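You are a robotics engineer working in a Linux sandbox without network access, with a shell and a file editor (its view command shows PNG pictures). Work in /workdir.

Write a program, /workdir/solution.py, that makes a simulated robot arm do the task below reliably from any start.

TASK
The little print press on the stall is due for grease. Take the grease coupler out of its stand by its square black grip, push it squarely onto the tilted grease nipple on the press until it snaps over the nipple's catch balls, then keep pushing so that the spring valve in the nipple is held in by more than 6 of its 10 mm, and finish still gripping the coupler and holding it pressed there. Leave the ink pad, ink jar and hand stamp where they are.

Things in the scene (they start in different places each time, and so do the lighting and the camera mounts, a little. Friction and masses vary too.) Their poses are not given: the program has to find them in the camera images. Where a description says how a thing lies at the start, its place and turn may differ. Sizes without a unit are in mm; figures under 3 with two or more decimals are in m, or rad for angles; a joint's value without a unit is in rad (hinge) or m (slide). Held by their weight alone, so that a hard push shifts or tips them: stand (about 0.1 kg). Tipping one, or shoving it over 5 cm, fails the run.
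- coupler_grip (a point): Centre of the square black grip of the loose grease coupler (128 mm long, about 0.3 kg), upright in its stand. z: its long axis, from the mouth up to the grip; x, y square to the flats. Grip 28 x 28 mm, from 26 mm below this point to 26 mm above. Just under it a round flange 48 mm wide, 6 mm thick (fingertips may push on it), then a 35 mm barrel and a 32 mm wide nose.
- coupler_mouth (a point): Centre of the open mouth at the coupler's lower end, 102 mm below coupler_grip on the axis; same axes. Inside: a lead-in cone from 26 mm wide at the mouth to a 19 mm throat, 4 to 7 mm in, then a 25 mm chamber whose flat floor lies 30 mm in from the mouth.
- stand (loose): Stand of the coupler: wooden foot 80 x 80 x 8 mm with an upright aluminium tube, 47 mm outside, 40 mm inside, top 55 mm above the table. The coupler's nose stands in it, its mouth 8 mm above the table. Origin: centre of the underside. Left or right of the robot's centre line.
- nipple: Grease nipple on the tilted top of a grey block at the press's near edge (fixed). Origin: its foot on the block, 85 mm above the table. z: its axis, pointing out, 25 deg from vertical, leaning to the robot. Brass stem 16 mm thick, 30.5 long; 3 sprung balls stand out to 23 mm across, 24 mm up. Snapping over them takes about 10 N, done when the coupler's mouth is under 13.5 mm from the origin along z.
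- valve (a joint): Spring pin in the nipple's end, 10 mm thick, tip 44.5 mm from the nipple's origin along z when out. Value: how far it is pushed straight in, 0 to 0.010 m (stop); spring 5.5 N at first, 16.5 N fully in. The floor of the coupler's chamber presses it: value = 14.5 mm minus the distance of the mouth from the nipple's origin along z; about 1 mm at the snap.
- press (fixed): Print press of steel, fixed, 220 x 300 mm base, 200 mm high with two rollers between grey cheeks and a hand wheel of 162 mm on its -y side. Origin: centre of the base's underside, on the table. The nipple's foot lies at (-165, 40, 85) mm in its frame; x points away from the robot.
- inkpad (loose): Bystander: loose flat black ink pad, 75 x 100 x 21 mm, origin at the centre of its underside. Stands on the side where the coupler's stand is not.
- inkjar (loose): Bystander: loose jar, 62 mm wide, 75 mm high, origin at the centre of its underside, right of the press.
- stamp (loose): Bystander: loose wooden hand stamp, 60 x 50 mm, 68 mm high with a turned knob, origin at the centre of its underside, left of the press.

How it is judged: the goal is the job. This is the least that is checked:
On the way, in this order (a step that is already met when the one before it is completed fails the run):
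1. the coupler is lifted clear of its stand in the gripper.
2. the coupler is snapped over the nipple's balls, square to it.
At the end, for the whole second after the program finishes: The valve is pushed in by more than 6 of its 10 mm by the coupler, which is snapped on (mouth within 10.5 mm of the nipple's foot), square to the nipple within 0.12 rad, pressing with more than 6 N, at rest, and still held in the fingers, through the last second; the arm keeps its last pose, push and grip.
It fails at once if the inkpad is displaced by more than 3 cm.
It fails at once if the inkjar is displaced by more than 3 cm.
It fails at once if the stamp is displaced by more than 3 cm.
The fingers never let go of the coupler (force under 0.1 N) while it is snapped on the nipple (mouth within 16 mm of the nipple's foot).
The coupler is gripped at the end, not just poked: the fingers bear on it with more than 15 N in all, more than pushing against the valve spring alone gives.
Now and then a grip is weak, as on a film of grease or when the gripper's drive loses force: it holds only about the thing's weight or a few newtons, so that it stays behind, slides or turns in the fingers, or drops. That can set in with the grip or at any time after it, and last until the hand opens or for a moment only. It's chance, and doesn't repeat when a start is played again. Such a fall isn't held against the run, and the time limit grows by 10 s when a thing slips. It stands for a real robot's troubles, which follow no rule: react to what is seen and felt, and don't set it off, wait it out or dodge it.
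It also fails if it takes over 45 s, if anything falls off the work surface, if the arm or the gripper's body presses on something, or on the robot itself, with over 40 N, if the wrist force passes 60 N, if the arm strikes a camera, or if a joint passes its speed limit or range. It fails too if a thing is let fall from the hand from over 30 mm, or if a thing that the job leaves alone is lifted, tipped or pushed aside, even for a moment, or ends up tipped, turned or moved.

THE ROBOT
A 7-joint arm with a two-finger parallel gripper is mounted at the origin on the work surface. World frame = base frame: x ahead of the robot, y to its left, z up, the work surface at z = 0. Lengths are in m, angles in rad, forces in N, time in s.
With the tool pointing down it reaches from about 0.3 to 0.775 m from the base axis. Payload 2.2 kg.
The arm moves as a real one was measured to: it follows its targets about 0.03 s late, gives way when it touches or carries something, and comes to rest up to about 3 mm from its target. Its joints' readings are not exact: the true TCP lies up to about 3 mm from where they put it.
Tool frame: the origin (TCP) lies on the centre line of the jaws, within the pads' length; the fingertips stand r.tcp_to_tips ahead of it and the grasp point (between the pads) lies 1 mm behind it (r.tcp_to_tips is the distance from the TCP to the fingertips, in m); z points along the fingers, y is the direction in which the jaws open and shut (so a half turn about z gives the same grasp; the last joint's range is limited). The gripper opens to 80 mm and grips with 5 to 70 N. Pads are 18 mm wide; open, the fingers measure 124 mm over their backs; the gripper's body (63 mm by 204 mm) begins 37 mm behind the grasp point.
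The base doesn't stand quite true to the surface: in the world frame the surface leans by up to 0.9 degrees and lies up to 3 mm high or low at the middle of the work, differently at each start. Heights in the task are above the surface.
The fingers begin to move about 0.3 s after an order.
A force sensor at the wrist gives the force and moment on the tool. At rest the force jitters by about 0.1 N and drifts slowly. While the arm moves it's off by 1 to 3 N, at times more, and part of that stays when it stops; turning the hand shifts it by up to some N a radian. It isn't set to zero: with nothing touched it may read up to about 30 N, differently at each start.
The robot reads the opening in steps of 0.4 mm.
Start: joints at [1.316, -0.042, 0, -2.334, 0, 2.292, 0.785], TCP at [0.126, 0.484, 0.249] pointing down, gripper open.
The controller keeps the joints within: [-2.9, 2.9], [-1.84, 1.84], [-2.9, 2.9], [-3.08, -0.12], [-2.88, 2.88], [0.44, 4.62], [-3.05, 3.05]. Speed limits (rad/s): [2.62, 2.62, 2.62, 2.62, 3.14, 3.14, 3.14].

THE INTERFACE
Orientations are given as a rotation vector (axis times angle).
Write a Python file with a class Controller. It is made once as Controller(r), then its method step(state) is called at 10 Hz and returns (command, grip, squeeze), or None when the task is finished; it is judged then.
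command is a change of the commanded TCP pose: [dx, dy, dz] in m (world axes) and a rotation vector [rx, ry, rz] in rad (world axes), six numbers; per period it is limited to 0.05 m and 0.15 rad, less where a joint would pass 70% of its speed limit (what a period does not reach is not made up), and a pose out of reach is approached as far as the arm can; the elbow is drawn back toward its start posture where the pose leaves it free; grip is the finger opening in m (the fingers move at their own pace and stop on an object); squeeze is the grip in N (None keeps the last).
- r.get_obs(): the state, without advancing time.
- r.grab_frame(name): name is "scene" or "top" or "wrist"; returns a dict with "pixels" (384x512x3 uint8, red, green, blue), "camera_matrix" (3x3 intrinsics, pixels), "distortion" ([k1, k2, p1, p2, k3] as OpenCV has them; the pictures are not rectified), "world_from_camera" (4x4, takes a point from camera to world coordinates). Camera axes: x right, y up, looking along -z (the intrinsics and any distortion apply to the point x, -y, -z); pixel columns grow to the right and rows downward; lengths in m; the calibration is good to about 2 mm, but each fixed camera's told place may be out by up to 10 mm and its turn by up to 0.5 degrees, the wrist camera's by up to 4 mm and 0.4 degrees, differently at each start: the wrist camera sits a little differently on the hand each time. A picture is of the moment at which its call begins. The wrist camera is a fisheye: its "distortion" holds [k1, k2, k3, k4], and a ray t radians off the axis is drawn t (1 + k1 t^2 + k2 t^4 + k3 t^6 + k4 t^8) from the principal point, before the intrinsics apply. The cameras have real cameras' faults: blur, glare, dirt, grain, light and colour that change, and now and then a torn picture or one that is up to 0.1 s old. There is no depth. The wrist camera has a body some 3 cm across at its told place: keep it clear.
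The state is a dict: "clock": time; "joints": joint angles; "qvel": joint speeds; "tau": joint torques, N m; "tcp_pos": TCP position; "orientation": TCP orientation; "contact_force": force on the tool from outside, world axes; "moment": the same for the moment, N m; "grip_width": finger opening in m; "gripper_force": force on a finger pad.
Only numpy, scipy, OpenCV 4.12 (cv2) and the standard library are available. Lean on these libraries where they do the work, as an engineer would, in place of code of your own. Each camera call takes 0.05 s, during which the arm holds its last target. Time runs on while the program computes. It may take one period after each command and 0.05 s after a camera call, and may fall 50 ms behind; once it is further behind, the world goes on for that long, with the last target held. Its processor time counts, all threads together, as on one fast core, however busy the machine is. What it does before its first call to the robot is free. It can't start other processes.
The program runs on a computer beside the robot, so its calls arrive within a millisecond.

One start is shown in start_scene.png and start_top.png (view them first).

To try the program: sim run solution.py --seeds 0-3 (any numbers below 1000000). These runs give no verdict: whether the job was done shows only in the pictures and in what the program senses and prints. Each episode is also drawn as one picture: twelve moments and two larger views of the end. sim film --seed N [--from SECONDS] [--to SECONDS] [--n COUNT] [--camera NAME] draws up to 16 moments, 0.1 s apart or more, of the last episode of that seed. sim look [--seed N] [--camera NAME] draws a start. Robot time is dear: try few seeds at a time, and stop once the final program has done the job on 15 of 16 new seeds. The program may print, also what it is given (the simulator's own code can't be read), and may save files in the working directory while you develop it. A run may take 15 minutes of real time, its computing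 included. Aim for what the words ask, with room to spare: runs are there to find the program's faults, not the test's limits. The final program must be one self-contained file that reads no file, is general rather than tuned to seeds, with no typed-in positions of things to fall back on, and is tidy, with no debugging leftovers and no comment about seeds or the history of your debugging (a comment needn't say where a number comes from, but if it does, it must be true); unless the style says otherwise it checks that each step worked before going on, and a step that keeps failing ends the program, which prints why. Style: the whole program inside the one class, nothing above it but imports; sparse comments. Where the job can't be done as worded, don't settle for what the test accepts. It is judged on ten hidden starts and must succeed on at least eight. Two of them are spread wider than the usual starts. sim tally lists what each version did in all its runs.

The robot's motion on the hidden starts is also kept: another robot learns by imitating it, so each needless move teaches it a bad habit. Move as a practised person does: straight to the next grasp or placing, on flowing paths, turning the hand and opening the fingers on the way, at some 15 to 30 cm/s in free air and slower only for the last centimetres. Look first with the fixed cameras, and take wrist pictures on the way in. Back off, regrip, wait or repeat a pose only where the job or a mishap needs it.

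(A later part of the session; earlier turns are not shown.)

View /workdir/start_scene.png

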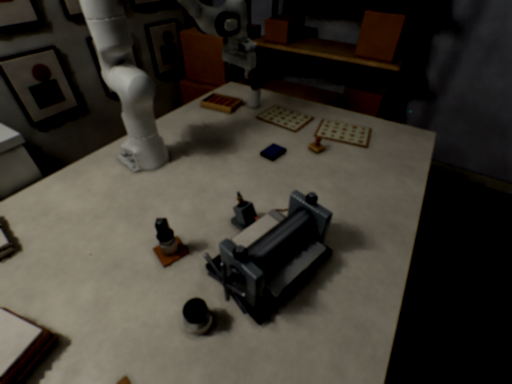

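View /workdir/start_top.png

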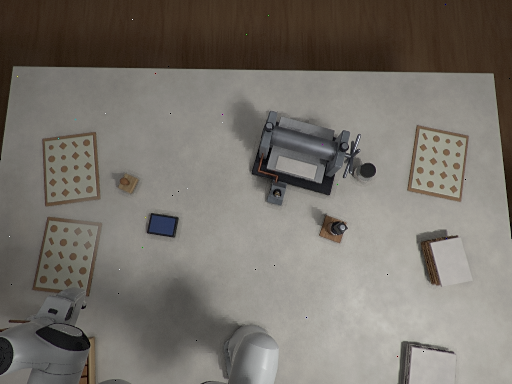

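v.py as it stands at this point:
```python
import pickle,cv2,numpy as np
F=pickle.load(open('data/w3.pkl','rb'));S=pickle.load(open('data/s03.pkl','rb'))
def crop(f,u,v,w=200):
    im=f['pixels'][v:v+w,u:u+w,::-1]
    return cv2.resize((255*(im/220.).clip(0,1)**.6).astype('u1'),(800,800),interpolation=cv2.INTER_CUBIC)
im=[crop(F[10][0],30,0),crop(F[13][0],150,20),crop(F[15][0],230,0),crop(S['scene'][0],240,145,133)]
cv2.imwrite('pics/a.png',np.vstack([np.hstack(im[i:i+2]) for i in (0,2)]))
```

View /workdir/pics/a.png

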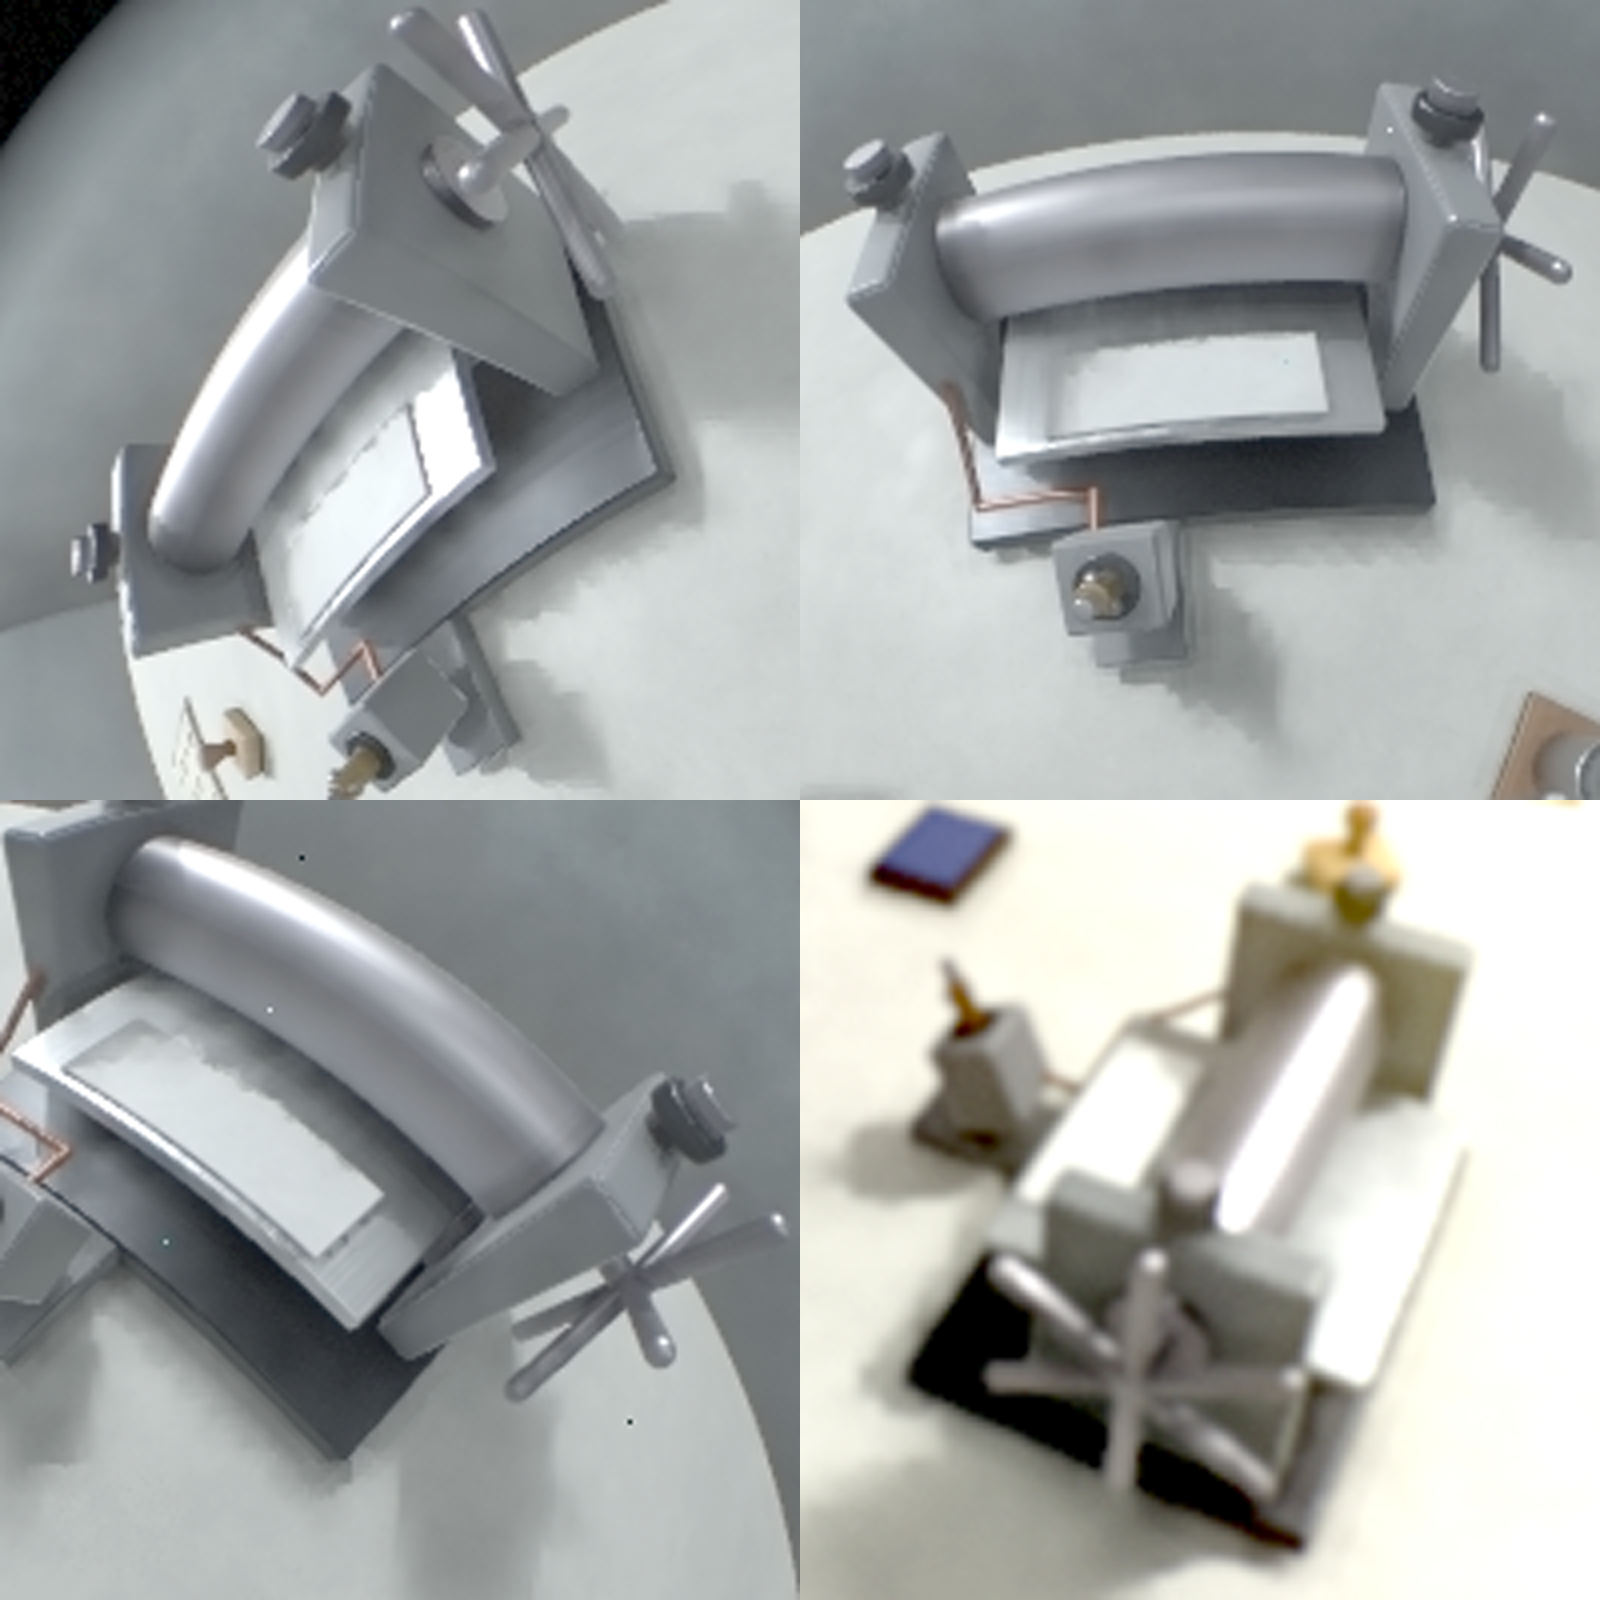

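```bash
cd /workdir; cat > tri.py <<'E'
import pickle,cv2,numpy as np
from scipy.spatial.transform import Rotation as R
np.set_printoptions(precision=1,suppress=True,linewidth=150)
F=[f for f,s in pickle.load(open('data/w3.pkl','rb'))]
def ray(i,u,v):
    f=F[i];x,y=cv2.fisheye.undistortPoints(np.array([[[u,v]]],float),f['camera_matrix'],f['distortion'])[0,0]
    T=f['world_from_camera'];d=T[:3,:3]@[x,-y,-1];return T[:3,3],d/np.linalg.norm(d)
A=lambda x,y:ray(10,30+x/4-.5,y/4-.5)
B=lambda x,y:ray(13,150+(x-800)/4-.5,20+y/4-.5)
C=lambda x,y:ray(15,230+x/4-.5,(y-800)/4-.5)
def c(i,u,v,X,Y,h=55): return lambda x,y:ray(i,u-h+(x-X)*2*h/550-.5,max(v-h,0)+(y-Y)*2*h/550-.5)
c12,c13,c14,c15,c16,c11=c(12,200,110,0,550),c(13,235,150,550,550),c(14,212,180,1100,550),c(15,228,100,0,1100),c(16,245,45,550,1100),c(11,105,130,1100,1100)
g10,g11,g12=c(10,275,205,0,0,70),c(11,290,105,550,0),c(12,390,185,1100,0)
def tri(*r):
    M=[np.eye(3)-np.outer(d,d) for o,d in r];p=np.linalg.solve(sum(M),sum(m@o for m,(o,d) in zip(M,r)))
    return p,max(np.linalg.norm(m@(p-o)) for m,(o,d) in zip(M,r))
P=dict(tip=tri(c12(190,788),c13(755,935),c14(1254,953),c15(153,1362)),
baseR=tri(A(657,476),B(1435,500),C(343,1458)),baseL=tri(B(972,540),c14(1160,735),c12(106,875),c15(224,1280)),
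bedR=tri(A(485,466),B(1384,426),C(352,1325)),bedL=tri(A(290,660),B(997,458),C(14,1056)),
paperR=tri(A(428,492),B(1328,411),C(318,1257)),paperR2=tri(A(410,405),B(1314,333),C(383,1195)),paperL=tri(B(1047,437),C(64,1070)),
chRi=tri(A(308,277),B(1452,220),C(600,1180)),chRo=tri(A(358,228),B(1500,225),C(637,1238)),chRfar=tri(A(380,64),B(1415,86)),chLi=tri(A(125,447),B(945,133)),chLn=tri(A(135,655),B(885,286)),
knR=tri(A(280,118),B(1455,90),C(718,1103)),knL=tri(A(76,555),B(866,157)),
b1=tri(c12(365,720),c13(840,838),c14(1447,738),c15(325,1365),c11(1272,1345)),b2=tri(c12(388,895),c13(845,957),c14(1462,935),c15(268,1497),c11(1303,1495),c16(735,1232)),
b3=tri(c12(208,935),c13(735,967),c15(172,1415),c16(590,1207)),b4=tri(c13(715,855),c14(1238,770),c15(235,1308)),
blow=tri(c15(335,1503),c16(832,1370),c12(425,915)),
f1=tri(c12(443,1020),c16(762,1467),c13(880,993)),f2=tri(c12(293,1037),c16(626,1400),c13(770,1007),c15(203,1497)),
p1=tri(c12(107,802),c13(622,808),c14(1156,682),c15(250,1238)),p2=tri(c13(768,790),c14(1350,643),c15(370,1312)),p0=tri(B(950,388),C(40,975),A(243,630)),
cap=tri(g10(268,327),g11(928,146)),gc=tri(g10(283,366),g11(985,335)),gc2=tri(g10(327,298),g11(1072,135)))
d=P['baseL'][0]-P['baseR'][0];yaw=np.arctan2(-d[0],d[1]);q=R.from_euler('z',yaw)
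tilt=R.from_euler('y',-25,degrees=True);N=np.array([-.165,.04,.085])
o=P['tip'][0]-q.apply(N+tilt.apply([0,0,.0445]));print(o*1e3,yaw)
for k,(p,e) in P.items():
    l=q.inv().apply(p-o);print(k,l*1e3,round(e*1e3,1),tilt.inv().apply(l-N)*1e3 if k[0]=='b' else p*1e3)
E
python3 tri.py
```

```text
[697.   11.1  -3.8] 0.04074986941767188
tip [-183.8   40.   125.3] 1.3 [511.7  43.6 121.6]
baseR [-106.5 -145.5   25.5] 0.5 [  27.9 -185.5  -78.6]
baseL [-106.5  150.6   18.9] 1.2 [ 25.1 110.6 -84.6]
bedR [-88.9 -98.   83.5] 1.1 [  68.3 -138.   -33.5]
bedL [-86.  100.3  82.9] 3.1 [ 70.7  60.3 -35.3]
paperR [-83.6 -69.3  90.1] 1.3 [616.3 -61.5  86.4]
paperR2 [-35.1 -68.5  89.8] 1.2 [664.8 -58.7  86.1]
paperL [-81.4  71.9  84.3] 0.5 [612.7  79.7  80.5]
chRi [ -41.4 -113.4  171.9] 1.0 [ 660.3 -103.8  168.1]
chRo [ -39.9 -134.8  170.7] 0.6 [ 662.6 -125.2  166.9]
chRfar [  70.4 -130.1  151.7] 25.2 [ 772.6 -116.   147.9]
chLi [ 66.  112.3 152.6] 24.2 [758.3 126.  148.9]
chLn [-54.8 111.3 174.1] 3.5 [637.7 120.1 170.3]
knR [   2.7 -122.2  191.3] 30.7 [ 704.7 -110.8  187.5]
knL [  4.4 122.8 180.5] 25.5 [696.4 134.  176.8]
b1 [-147.7   17.    99.1] 4.7 [ 21.6 -23.    5.5]
b2 [-188.    15.9   84.9] 18.1 [-20.9 -24.1   9.7]
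b3 [-183.6   63.3   76.2] 2.0 [-20.5  23.3  -0.1]
b4 [-146.    63.5   95.2] 0.9 [21.6 23.5  1.2]
blow [-160.6   16.4   27.8] 3.1 [-20.2 -23.6 -53.7]
f1 [-191.9   14.    15.8] 4.4 [504.7  17.3  12. ]
f2 [-193.4   66.3   18.5] 1.8 [501.1  69.5  14.8]
p1 [-97.9 129.7  48.9] 1.5 [593.8 136.8  45.2]
p2 [-100.5   55.2   54.9] 2.3 [594.3  62.1  51.1]
p0 [-49.2 122.2 100.3] 1.6 [642.9 131.2  96.5]
cap [-282.1 -227.3  136.6] 0.3 [ 424.4 -227.5  132.9]
gc [-299.2 -227.7  133.5] 0.6 [ 407.4 -228.6  129.8]
gc2 [-280.9 -245.8  133.9] 0.5 [ 426.3 -245.9  130.1]
```

```bash
cd /workdir; cat > vis.py <<'E'
import cv2
import numpy as np
from scipy.interpolate import BSpline
from scipy.spatial.transform import Rotation


class Controller:
    # Geometry. Poses are 4x4; a part is (is_round, pose, half sizes).

    @staticmethod
    def pose(position=(0, 0, 0), turn=(0, 0, 0)):
        T = np.eye(4)
        T[:3, :3] = cv2.Rodrigues(np.array(turn, float))[0]
        T[:3, 3] = position
        return T

    @staticmethod
    def difference(A, B):
        turn = Rotation.from_matrix(A[:3, :3] @ B[:3, :3].T).as_rotvec()
        return np.r_[A[:3, 3] - B[:3, 3], turn]

    def moved(self, T, change):
        out = self.pose(T[:3, 3] + change[:3], change[3:])
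        out[:3, :3] = out[:3, :3] @ T[:3, :3]
        return out

    def box(self, centre, size, turn=(0, 0, 0)):
        return False, self.pose(np.array(centre) / 1000, turn), np.array(size) / 2000

    def cylinder(self, centre, width, length, turn=(0, 0, 0)):
        return (True,) + self.box(centre, (width, width, length), turn)[1:]

    @staticmethod
    def placed(parts, T):
        return [(is_round, T @ P, half) for is_round, P, half in parts]

    # Vision: the visible edges of a model are fitted to the edges in a picture.

    @staticmethod
    def prep(frame, name):
        frame["fisheye"] = name == "wrist"
        frame["image"] = cv2.GaussianBlur(frame["pixels"].astype(np.float32), (0, 0), 0.7)
        return frame

    @staticmethod
    def project(frame, points):
        T, K, k = frame["world_from_camera"], frame["camera_matrix"], frame["distortion"]
        x, y, z = np.moveaxis((points - T[:3, 3]) @ (T[:3, :3] * [1, -1, -1]), -1, 0)
        r = np.sqrt(x * x + y * y) + 1e-9
        if frame["fisheye"]:
            t, terms = np.arctan2(r, z), [k[3], k[2], k[1], k[0], 1]
        else:
            t, terms = r / np.maximum(z, 1e-3), [k[4], k[1], k[0], 1]
        scale = t * np.polyval(terms, t * t) / r
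        return np.stack([K[0, 0] * x * scale + K[0, 2], K[1, 1] * y * scale + K[1, 2]], -1)

    @staticmethod
    def sample(image, pixels):
        return cv2.remap(image, pixels.astype(np.float32), None, cv2.INTER_LINEAR,
                         borderMode=cv2.BORDER_REPLICATE)

    @staticmethod
    def hidden(points, eye, parts):
        rays = eye - points
        rays /= np.linalg.norm(rays, axis=1, keepdims=True)
        out = np.zeros(len(points), bool)
        for is_round, T, half in parts:
            p, d, h = (points - T[:3, 3]) @ T[:3, :3], rays @ T[:3, :3] + 1e-9, half - 2e-4
            middle, span = -p / d, h / np.abs(d)
            if is_round:
                a = (d[:, :2] ** 2).sum(1, keepdims=True)
                m = -(p[:, :2] * d[:, :2]).sum(1, keepdims=True) / a
                c = ((p[:, :2] ** 2).sum(1, keepdims=True) - h[0] ** 2) / a
                middle[:, :2], span[:, :2] = m, np.sqrt(np.maximum(m * m - c, 0))
            out |= np.maximum((middle - span).max(1), 0) < (middle + span).min(1)
        return out

    def outline(self, parts, eye, spacing, blockers=()):
        points, tangents = [], []
        for is_round, T, half in parts:
            lines, p, t = [], [], []
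            if is_round:
                e = (eye - T[:3, 3]) @ T[:3, :3]
                spread = np.arccos(half[0] / max(np.hypot(e[0], e[1]), half[0]))
                for a in np.arctan2(e[1], e[0]) + np.array([-spread, spread]):
                    lines.append((half * [np.cos(a), np.sin(a), 0], 2))
                a = np.linspace(0, 2 * np.pi, int(2 * np.pi * half[0] / spacing) + 1, endpoint=False)
                for end in (-1, 1) if half[2] > 0.0015 else (1,):
                    p.append(half * np.stack([np.cos(a), np.sin(a), 0 * a + end], 1))
                    t.append(np.stack([-np.sin(a), np.cos(a), 0 * a], 1))
            else:
                for a, b in ((1, 1), (1, -1), (-1, 1), (-1, -1)):
                    lines += [(half * [0, a, b], 0), (half * [a, 0, b], 1), (half * [a, b, 0], 2)]
            for centre, axis in lines:
                n = int(2 * half[axis] / spacing)
                t.append(np.eye(3)[[axis] * n])
                p.append(centre + t[-1] * spacing * (np.arange(n)[:, None] - (n - 1) / 2))
            points.append(np.vstack(p) @ T[:3, :3].T + T[:3, 3])
            tangents.append(np.vstack(t) @ T[:3, :3].T)
        points, tangents = np.vstack(points), np.vstack(tangents)
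        seen = ~self.hidden(points, eye, [*parts, *blockers])
        return points[seen], tangents[seen]

    def edge_profiles(self, frame, parts, T, reach, blockers):
        """Edge strength across each outline point, and how a pose change shifts that point."""
        eye = frame["world_from_camera"][:3, 3]
        spacing = 2 * np.linalg.norm(eye - T[:3, 3]) / frame["camera_matrix"][0, 0]
        points, tangents = self.outline(self.placed(parts, T), eye, spacing, blockers)
        pixels = self.project(frame, points)
        size = np.array(frame["image"].shape[1::-1])
        inside = (np.abs(pixels - size / 2) < size / 2 - 4).all(1)
        if inside.sum() < 12:
            return None
        points, tangents, pixels = points[inside], tangents[inside], pixels[inside]
        slope = (self.project(frame, points[:, None] + 1e-5 * np.eye(3)) - pixels[:, None]) / 1e-5
        normal = np.einsum("ni,nij->nj", tangents, slope)[:, ::-1] * [1, -1]
        length = np.linalg.norm(normal, axis=1) + 1e-9
        normal /= length[:, None]
        shift = np.einsum("nij,nj->ni", slope, normal)
        jacobian = np.c_[shift, np.cross(points - T[:3, 3], shift)]
        offsets = np.arange(-reach - 0.5, reach + 0.6, 0.5)
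        colour = self.sample(frame["image"], pixels[:, None] + offsets[:, None] * normal[:, None])
        contrast = np.linalg.norm(colour[:, 2:] - colour[:, :-2], axis=2)
        contrast /= colour.mean((1, 2))[:, None] + 15
        return contrast, jacobian, np.minimum(length * spacing / 2, 1)

    def fit(self, frame, parts, prior, covariance, blockers=(), reach=8):
        """Returns the pose, its covariance and the share of the outline that was found."""
        T, stiffness = prior, np.linalg.inv(covariance)
        for sigmas in ((), (1.5, 1.2, 1.0), (0.8, 0.7, 0.7)):
            span = 4 if sigmas else reach
            profiles = self.edge_profiles(frame, parts, T, span, blockers)
            if profiles is None:
                return prior, covariance, 0.0
            contrast, J, share = profiles
            strength = contrast ** 2 / (contrast ** 2 + 0.12 ** 2)
            if not sigmas:
                strength -= cv2.blur(strength, (15, 1))
                strength = np.pad(cv2.GaussianBlur(strength, (7, 1), 1.5), ((0, 0), (1, 1)))
                trials = self.scatter @ np.linalg.cholesky(covariance).T
                rows = np.arange(0, len(J), len(J) // 250 + 1)
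                bins = np.clip(2 * (trials @ J[rows].T + span) + 1.5, 0, 4 * span + 2).astype(int)
                T = self.moved(T, trials[np.argmax(strength[rows, bins] @ share[rows])])
                continue
            left, mid, right = contrast[:, :-2], contrast[:, 1:-1], contrast[:, 2:]
            peaks = strength[:, 1:-1] * ((mid > left) & (mid >= right))
            where = np.arange(-span + 0.5, span, 0.5) + np.clip(
                0.25 * (right - left) / np.maximum(2 * mid - left - right, 1e-6), -0.25, 0.25)
            away, change = self.difference(T, prior), np.zeros(6)
            for sigma in sigmas:
                match = peaks * np.exp(-0.5 * ((where - (J @ change)[:, None]) / sigma) ** 2)
                weight = match * (share / (match.sum(1) + 0.3))[:, None]
                information = J.T @ (J * weight.sum(1)[:, None]) + stiffness
                change = np.linalg.solve(information, J.T @ (weight * where).sum(1) - stiffness @ away)
            T = self.moved(T, change)
        return T, np.linalg.inv(information), np.average(match.max(1), weights=share)

    scatter = np.r_[np.zeros((1, 6)), np.random.default_rng(0).normal(size=(1200, 6))]
E
cat > mod.py <<'E'
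import pickle,cv2,numpy as np,time
from vis import Controller
np.set_printoptions(precision=3,suppress=True,linewidth=150)
c=Controller();TILT=np.radians(25);NP=c.pose((-.165,.04,.085),(0,-TILT,0))
M=dict(bz=18,bx0=-88,bx1=115,by=100,bz0=75,bz1=83,px0=-82,px1=-32,py=70,pz=86,cx0=-45,cx1=75,cy0=112,cy1=136,cz=171,rx=15,rz=122,rd=70,kx=15,kd=34,kz0=178,kz1=190,k2=22,k3=200,blx=43,bly=47,blz=55,blt=0,wd=30,wz=1,fx=-194,fy=52,fz=16)
def model(m):
    g=type('o',(),m);B=lambda x0,x1,y0,y1,z0,z1:c.box(((x0+x1)/2,(y0+y1)/2,(z0+z1)/2),(abs(x1-x0),abs(y1-y0),abs(z1-z0)))
    P=[B(-110,110,-150,150,0,g.bz),B(g.bx0,g.bx1,-g.by,g.by,g.bz0,g.bz1),B(g.px0,g.px1,-g.py,g.py,g.bz1,g.pz),c.cylinder((g.rx,0,g.rz),g.rd,2*g.cy0-4,(np.pi/2,0,0)),B(g.fx,-110,40-g.fy/2,40+g.fy/2,0,g.fz)]
    for s in (1,-1):
        y=s*(g.cy0+g.cy1)/2
        P+=[B(g.cx0,g.cx1,s*g.cy0,s*g.cy1,g.bz,g.cz),c.cylinder((g.kx,y,(g.kz0+g.kz1)/2),g.kd,g.kz1-g.kz0),c.cylinder((g.kx,y,(g.k3+g.kz1)/2),g.k2,g.k3-g.kz1)]
    return c.placed(P,np.linalg.inv(NP))+[B(-g.blx/2,g.blx/2,-g.bly/2,g.bly/2,-g.blz,g.blt),c.cylinder((0,0,g.wz-.5),g.wd,1),c.cylinder((0,0,15.25),16,30.5),c.cylinder((0,0,37.5),10,14)]
def draw(f,parts,T,size=500,bl=()):
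    p,t=c.outline(c.placed(parts,T),f['world_from_camera'][:3,3],.003,bl);u=c.project(f,p)
    m=(u.max(0)+u.min(0))/2;s=size/(np.ptp(u,axis=0).max()+24)
    A=np.array([[s,0,size/2-s*m[0]],[0,s,size/2-s*m[1]]])
    im=cv2.warpAffine(f['pixels'][...,::-1].copy(),A,(size,size),flags=cv2.INTER_CUBIC)
    im=(255*(im/max(np.percentile(im,99),1)).clip(0,1)**.7).astype('u1')
    for q in u*s+A[:,2]:cv2.circle(im,tuple(np.round(q).astype(int).tolist()),1,(0,0,255),-1)
    return im
def sheet(im,n,name='a'):
    im=im+[im[0]*0]*(-len(im)%n);cv2.imwrite('pics/%s.png'%name,np.vstack([np.hstack(im[i:i+n]) for i in range(0,len(im),n)]))
cov=lambda *s:np.diag(np.square(s))
if __name__=='__main__':
    F=[c.prep(f,'wrist') for f,s in pickle.load(open('data/w3.pkl','rb'))][9:16]
    S=pickle.load(open('data/s03.pkl','rb'));F+=[c.prep(S[n][0],n) for n in ('top','scene')]
    T0=c.pose((.697,.011,-.0038),(0,0,.04))@NP
    def score(m):
        P=model(m);t=0
        for f,T in zip(F,Ts):
            k,J,w=c.edge_profiles(f,P,T,3,());s=k/(k+.25);t+=((s[:,6]-s.mean(1))*w).sum()
        return t
    for it,st in enumerate([3,2,1,1,.5]):
        t=time.time();r=[c.fit(f,model(M),T0,cov(*[.002 if f['fisheye'] else .008]*3,.005,.005,.02)) for f in F];Ts=[x[0] for x in r]
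        print((time.time()-t)/9,score(M))
        for k in M:
            v=[M[k]+st*d*(.3 if k in('blt','wz','pz') else 1) for d in ((0,-1,1,-2,2,-3,3) if it<2 else (0,-1,1))];M[k]=round(max(v,key=lambda x:score({**M,k:x})),1)
    print(M)
    for x in r:print(c.difference(x[0],T0)*1e3,x[2])
    sheet([draw(f,model(M),T) for f,T in zip(F,Ts)],3)
E
OMP_NUM_THREADS=1 python3 mod.py
```

View /workdir/pics/a.png

```text
0.028958241144816082 813.3355002774588
0.03015295664469401 1184.4178933491
0.03322429127163357 1250.626777602424
0.03382433785332574 1308.9285841238027
0.03455066680908203 1314.0952079742924
{'bz': 22.5, 'bx0': -91.0, 'bx1': 109.5, 'by': 98.5, 'bz0': 74.5, 'bz1': 86.0, 'px0': -83.0, 'px1': -33.0, 'py': 71.5, 'pz': 86.3, 'cx0': -43.0, 'cx1': 83.5, 'cy0': 113.0, 'cy1': 137.5, 'cz': 172.0, 'rx': 18.0, 'rz': 122.0, 'rd': 68.0, 'kx': 19.0, 'kd': 31.5, 'kz0': 182.0, 'kz1': 191.0, 'k2': 19.5, 'k3': 202.0, 'blx': 46.0, 'bly': 47.5, 'blz': 56.5, 'blt': 0.4, 'wd': 32.0, 'wz': 2.5, 'fx': -196.0, 'fy': 56.0, 'fz': 19.5}
[ 1.283  0.617  1.765  4.312 -7.005 17.244] 0.5148282345727911
[ 1.281  0.564  1.595  5.336 -6.716 16.627] 0.5652434328029569
[ 0.999 -0.176  2.357  2.734 -1.73  17.197] 0.5656072461794839
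[-0.192 -0.21  -1.143  0.776 -7.326  9.017] 0.6163499358803767
[  0.201   0.472  -0.544   5.552 -10.759   9.523] 0.624643520782056
[ -0.097   0.463  -0.168   5.522 -13.389   9.764] 0.5750459168642215
[ 2.159  0.534 -0.188  1.968 -8.102  8.618] 0.6035656652852236
[ 1.511 -6.621  6.556 -2.339 -3.88  10.829] 0.5757679525259949
[-1.666  3.659 -7.559  3.535 -1.091 19.706] 0.5229592478297659
```

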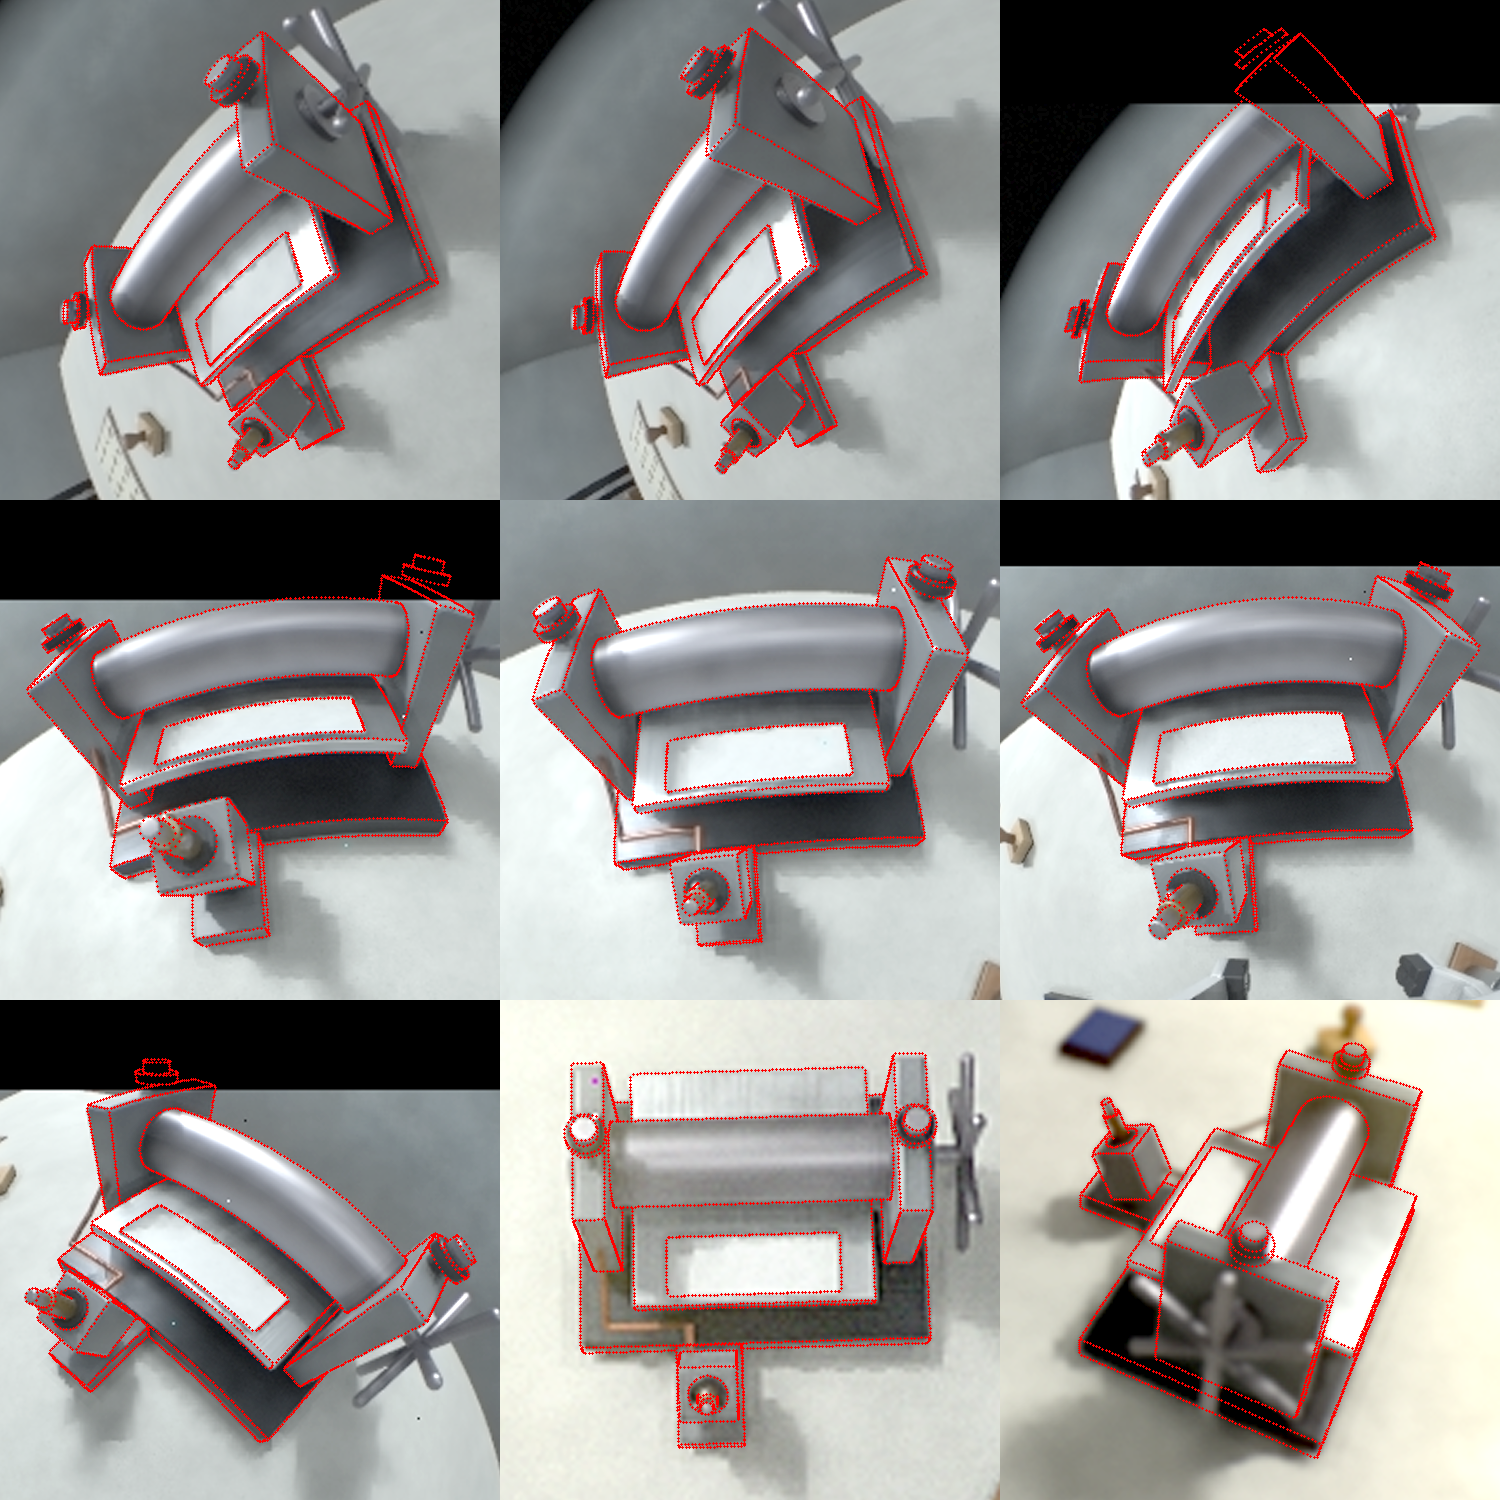

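```bash
cd /workdir; cat > part_find.py <<'E'

    def build_models(self):
        box, cylinder = self.box, self.cylinder
        self.nipple_in_press = self.pose((-0.165, 0.04, 0.085), (0, -np.radians(25), 0))
        frame = [box((0, 0, 11), (220, 300, 22)), box((9.5, 0, 80), (200, 197, 12)),
                 box((-58, 0, 86), (50, 143, 1)), box((-153, 40, 10), (86, 56, 20)),
                 cylinder((19, 0, 122), 68, 222, (np.pi / 2, 0, 0))]
        for y in (-125, 125):
            frame += [box((20, y, 97), (127, 25, 150)), cylinder((20, y, 186), 32, 9),
                      cylinder((20, y, 196), 20, 11)]
        self.press = self.placed(frame, np.linalg.inv(self.nipple_in_press)) + [
            box((0, 0, -28), (47, 47, 57)), cylinder((0, 0, 1.5), 32, 1),
            cylinder((0, 0, 15.25), 16, 30.5), cylinder((0, 0, 37.5), 10, 14)]
        self.body = [box((0, 0, 0), (28, 28, 52)), cylinder((0, 0, 26.5), 20, 2),
                     cylinder((0, 0, -29), 48, 6), cylinder((0, 0, -52), 35, 40),
                     cylinder((0, 0, -87), 32, 30)]
        self.in_stand = self.body[:4] + [cylinder((0, 0, -78.5), 47, 47)]

    def search(self, frame, parts, poses, shifts, spacing, blur):
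        """For each pose, its best match among the shifts; best first."""
        grey = np.log(frame["image"].mean(2) + 15)
        slope = (cv2.Sobel(grey, -1, 1, 0) + 1j * cv2.Sobel(grey, -1, 0, 1)) ** 2
        slope /= np.abs(slope) + 0.3
        edges = cv2.GaussianBlur(np.dstack([slope.real, slope.imag]), (0, 0), blur)
        found = []
        for T in poses:
            middle = shifts.mean(0)
            points, tangents = self.outline(self.placed(parts, T), frame["world_from_camera"][:3, 3] - middle, spacing)
            along = self.project(frame, points + middle + 1e-3 * tangents) - self.project(frame, points + middle)
            across = -(along @ [1, 1j]) ** 2
            seen = self.sample(edges, self.project(frame, shifts[:, None] + points))
            score = (seen[..., 0] @ across.real + seen[..., 1] @ across.imag) / np.abs(across).sum()
            found.append((score.max(), self.pose(shifts[score.argmax()]) @ T))
        return [T for _, T in sorted(found, key=lambda f: -f[0])]

    @staticmethod
    def within_reach(step):
        x, y = np.mgrid[0.15:0.8:step, -0.6:0.6:step]
        return np.stack([x, y, 0 * x], -1)[(np.hypot(x, y) > 0.28) & (np.hypot(x, y) < 0.8)]

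    def find_press(self, frame):
        shifts = self.within_reach(0.012)
        grey = np.log(frame["image"].mean(2) + 15)
        busy = cv2.blur(np.abs(grey - cv2.blur(grey, (9, 9))), (41, 41))
        busy = self.sample(busy, self.project(frame, shifts[None] + [0.13, 0, 0.085]))[0]
        shifts = shifts[busy > np.quantile(busy, 0.75)]
        level = self.nipple_in_press.copy()
        level[:2, 3] = 0
        poses = [self.pose(turn=(0, 0, yaw)) @ level for yaw in np.arange(-0.9, 0.91, 0.1)]
        spread = self.spread(0.008, 0.008, 0.003, 0.004, 0.004, 0.04)
        fits = [self.fit(frame, self.press, T, spread)
                for T in self.search(frame, self.press, poses, shifts, 0.04, 2)[:2]]
        T, _, quality = max(fits, key=lambda f: f[2])
        return T, quality

    def find_stand(self, frame):
        image = frame["image"]
        wood = (image[..., 0] - image[..., 2]) / (image.sum(2) + 30)
        shifts = self.within_reach(0.006)
        wood -= np.median(self.sample(wood, self.project(frame, shifts[None])))
        wood = np.clip(wood / 0.1, 0, 1)
        shifts = shifts[self.sample(cv2.blur(wood, (21, 21)), self.project(frame, shifts[None]))[0].argsort()[-3000:]]
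        a = np.linspace(0, 2 * np.pi, 16, endpoint=False)

        def ring(radius, height):
            points = np.stack([radius * np.cos(a), radius * np.sin(a), 0 * a + height], 1)
            return self.sample(wood, self.project(frame, shifts[:, None] + points)).mean(1)

        score = ring(0.034, 0.008) - ring(0.065, 0) - ring(0.012, 0.06)
        return self.pose(shifts[score.argmax()] + [0, 0, 0.11]), score.max()

    def fit_any_turn(self, frame, parts, T, covariance, blockers=()):
        fits = [self.fit(frame, parts, T @ self.pose(turn=(0, 0, turn)), covariance, blockers)
                for turn in np.radians([0, -30, 30])]
        return max(fits, key=lambda f: f[2])

    @staticmethod
    def spread(*sigmas):
        return np.diag(np.square(sigmas))
E
cat vis.py part_find.py > vis2.py; sed -i 's/from vis import/from vis2 import/' mod.py; cat > t1.py <<'E'
from mod import *
import glob
c.build_models();im=[];im2=[]
yaw=lambda T:round(np.degrees(np.arctan2(T[1,0],T[0,0])),1)
for p in sorted(glob.glob('data/s*.pkl')):
    S=pickle.load(open(p,'rb'))
    for i in range(2):
        t=time.time();f=c.prep(S['top'][i],'top');g=c.prep(S['scene'][i],'scene')
        T,q=c.find_press(f);t1=time.time();C,s=c.find_stand(f)
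        a=c.fit_any_turn(f,c.in_stand,C,cov(.004,.004,.002,.005,.005,.2));b=c.fit_any_turn(g,c.in_stand,C,cov(.01,.01,.006,.005,.005,.2))
        d=c.fit(g,c.press,T,cov(.01,.01,.006,.005,.005,.02))
        print(p,T[:3,3],yaw(T),round(q,2),d[0][:3,3],round(d[2],2),C[:2,3],round(s,2),a[0][:2,3],yaw(a[0]),round(a[2],2),yaw(b[0]),round(b[2],2),round(t1-t,2),round(time.time()-t1,2))
    im+=[draw(f,c.press,T,250),draw(f,c.in_stand,a[0],250),draw(g,c.in_stand,b[0],250)]
sheet(im,6)
E
OMP_NUM_THREADS=1 python3 t1.py
```

View /workdir/pics/a.png

```text
data/s00.pkl [0.576 0.039 0.087] -17.2 0.55 [0.566 0.039 0.091] 0.45 [ 0.396 -0.222] 0.86 [ 0.393 -0.22 ] -37.5 0.67 -39.8 0.5 0.3 0.06
data/s00.pkl [0.576 0.039 0.087] -17.3 0.55 [0.566 0.039 0.092] 0.44 [ 0.396 -0.222] 0.86 [ 0.393 -0.22 ] -37.5 0.68 46.2 0.5 0.29 0.07
data/s01.pkl [0.48  0.108 0.081] 15.3 0.58 [0.49  0.098 0.075] 0.54 [ 0.33  -0.258] 0.78 [ 0.334 -0.257] -36.4 0.61 54.8 0.53 0.29 0.07
data/s01.pkl [0.48  0.108 0.081] 15.3 0.58 [0.49  0.098 0.076] 0.54 [ 0.33  -0.258] 0.78 [ 0.334 -0.256] -35.4 0.62 54.8 0.53 0.29 0.06
data/s02.pkl [ 0.494 -0.055  0.087] -14.5 0.64 [ 0.48  -0.047  0.075] 0.48 [ 0.33 -0.33] 0.7 [ 0.328 -0.336] 3.1 0.64 -7.4 0.52 0.27 0.06
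data/s02.pkl [ 0.494 -0.055  0.088] -14.5 0.64 [ 0.48  -0.047  0.076] 0.48 [ 0.33  -0.336] 0.71 [ 0.328 -0.336] 2.8 0.65 -5.9 0.52 0.27 0.06
data/s03.pkl [0.533 0.038 0.086] 3.0 0.59 [0.529 0.048 0.073] 0.53 [ 0.426 -0.234] 0.78 [ 0.428 -0.237] -32.2 0.64 -38.5 0.52 0.25 0.06
data/s03.pkl [0.533 0.038 0.086] 3.0 0.59 [0.529 0.048 0.073] 0.53 [ 0.426 -0.234] 0.78 [ 0.427 -0.236] -33.2 0.63 -38.2 0.52 0.26 0.06
data/s04.pkl [0.593 0.014 0.081] -14.8 0.57 [0.593 0.015 0.085] 0.5 [0.708 0.048] 0.44 [0.7   0.051] -3.1 0.37 12.8 0.29 0.26 0.06
data/s04.pkl [0.593 0.014 0.081] -14.7 0.57 [0.593 0.014 0.085] 0.5 [0.708 0.048] 0.42 [0.7   0.051] -4.9 0.37 11.5 0.28 0.27 0.06
data/s05.pkl [0.603 0.178 0.08 ] -8.0 0.64 [0.602 0.18  0.079] 0.56 [0.39  0.318] 0.62 [0.393 0.316] -28.2 0.48 20.2 0.59 0.27 0.06
data/s05.pkl [0.603 0.178 0.08 ] -8.0 0.64 [0.602 0.179 0.079] 0.56 [0.39  0.318] 0.61 [0.393 0.316] -29.1 0.49 19.9 0.58 0.3 0.06
data/s06.pkl [0.503 0.005 0.085] -4.1 0.62 [0.507 0.012 0.084] 0.54 [0.372 0.258] 0.81 [0.371 0.253] 34.3 0.72 31.9 0.59 0.29 0.06
data/s06.pkl [0.503 0.005 0.085] -4.1 0.63 [0.507 0.012 0.083] 0.53 [0.372 0.252] 0.79 [0.371 0.252] 38.1 0.75 31.7 0.58 0.29 0.06
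data/s07.pkl [0.544 0.01  0.083] -9.4 0.59 [0.539 0.013 0.09 ] 0.39 [ 0.39  -0.384] 0.77 [ 0.389 -0.376] -28.4 0.65 -21.9 0.36 0.29 0.07
data/s07.pkl [0.544 0.01  0.083] -9.5 0.59 [0.539 0.013 0.09 ] 0.39 [ 0.39  -0.384] 0.77 [ 0.389 -0.376] -27.9 0.64 -22.2 0.36 0.3 0.07
```

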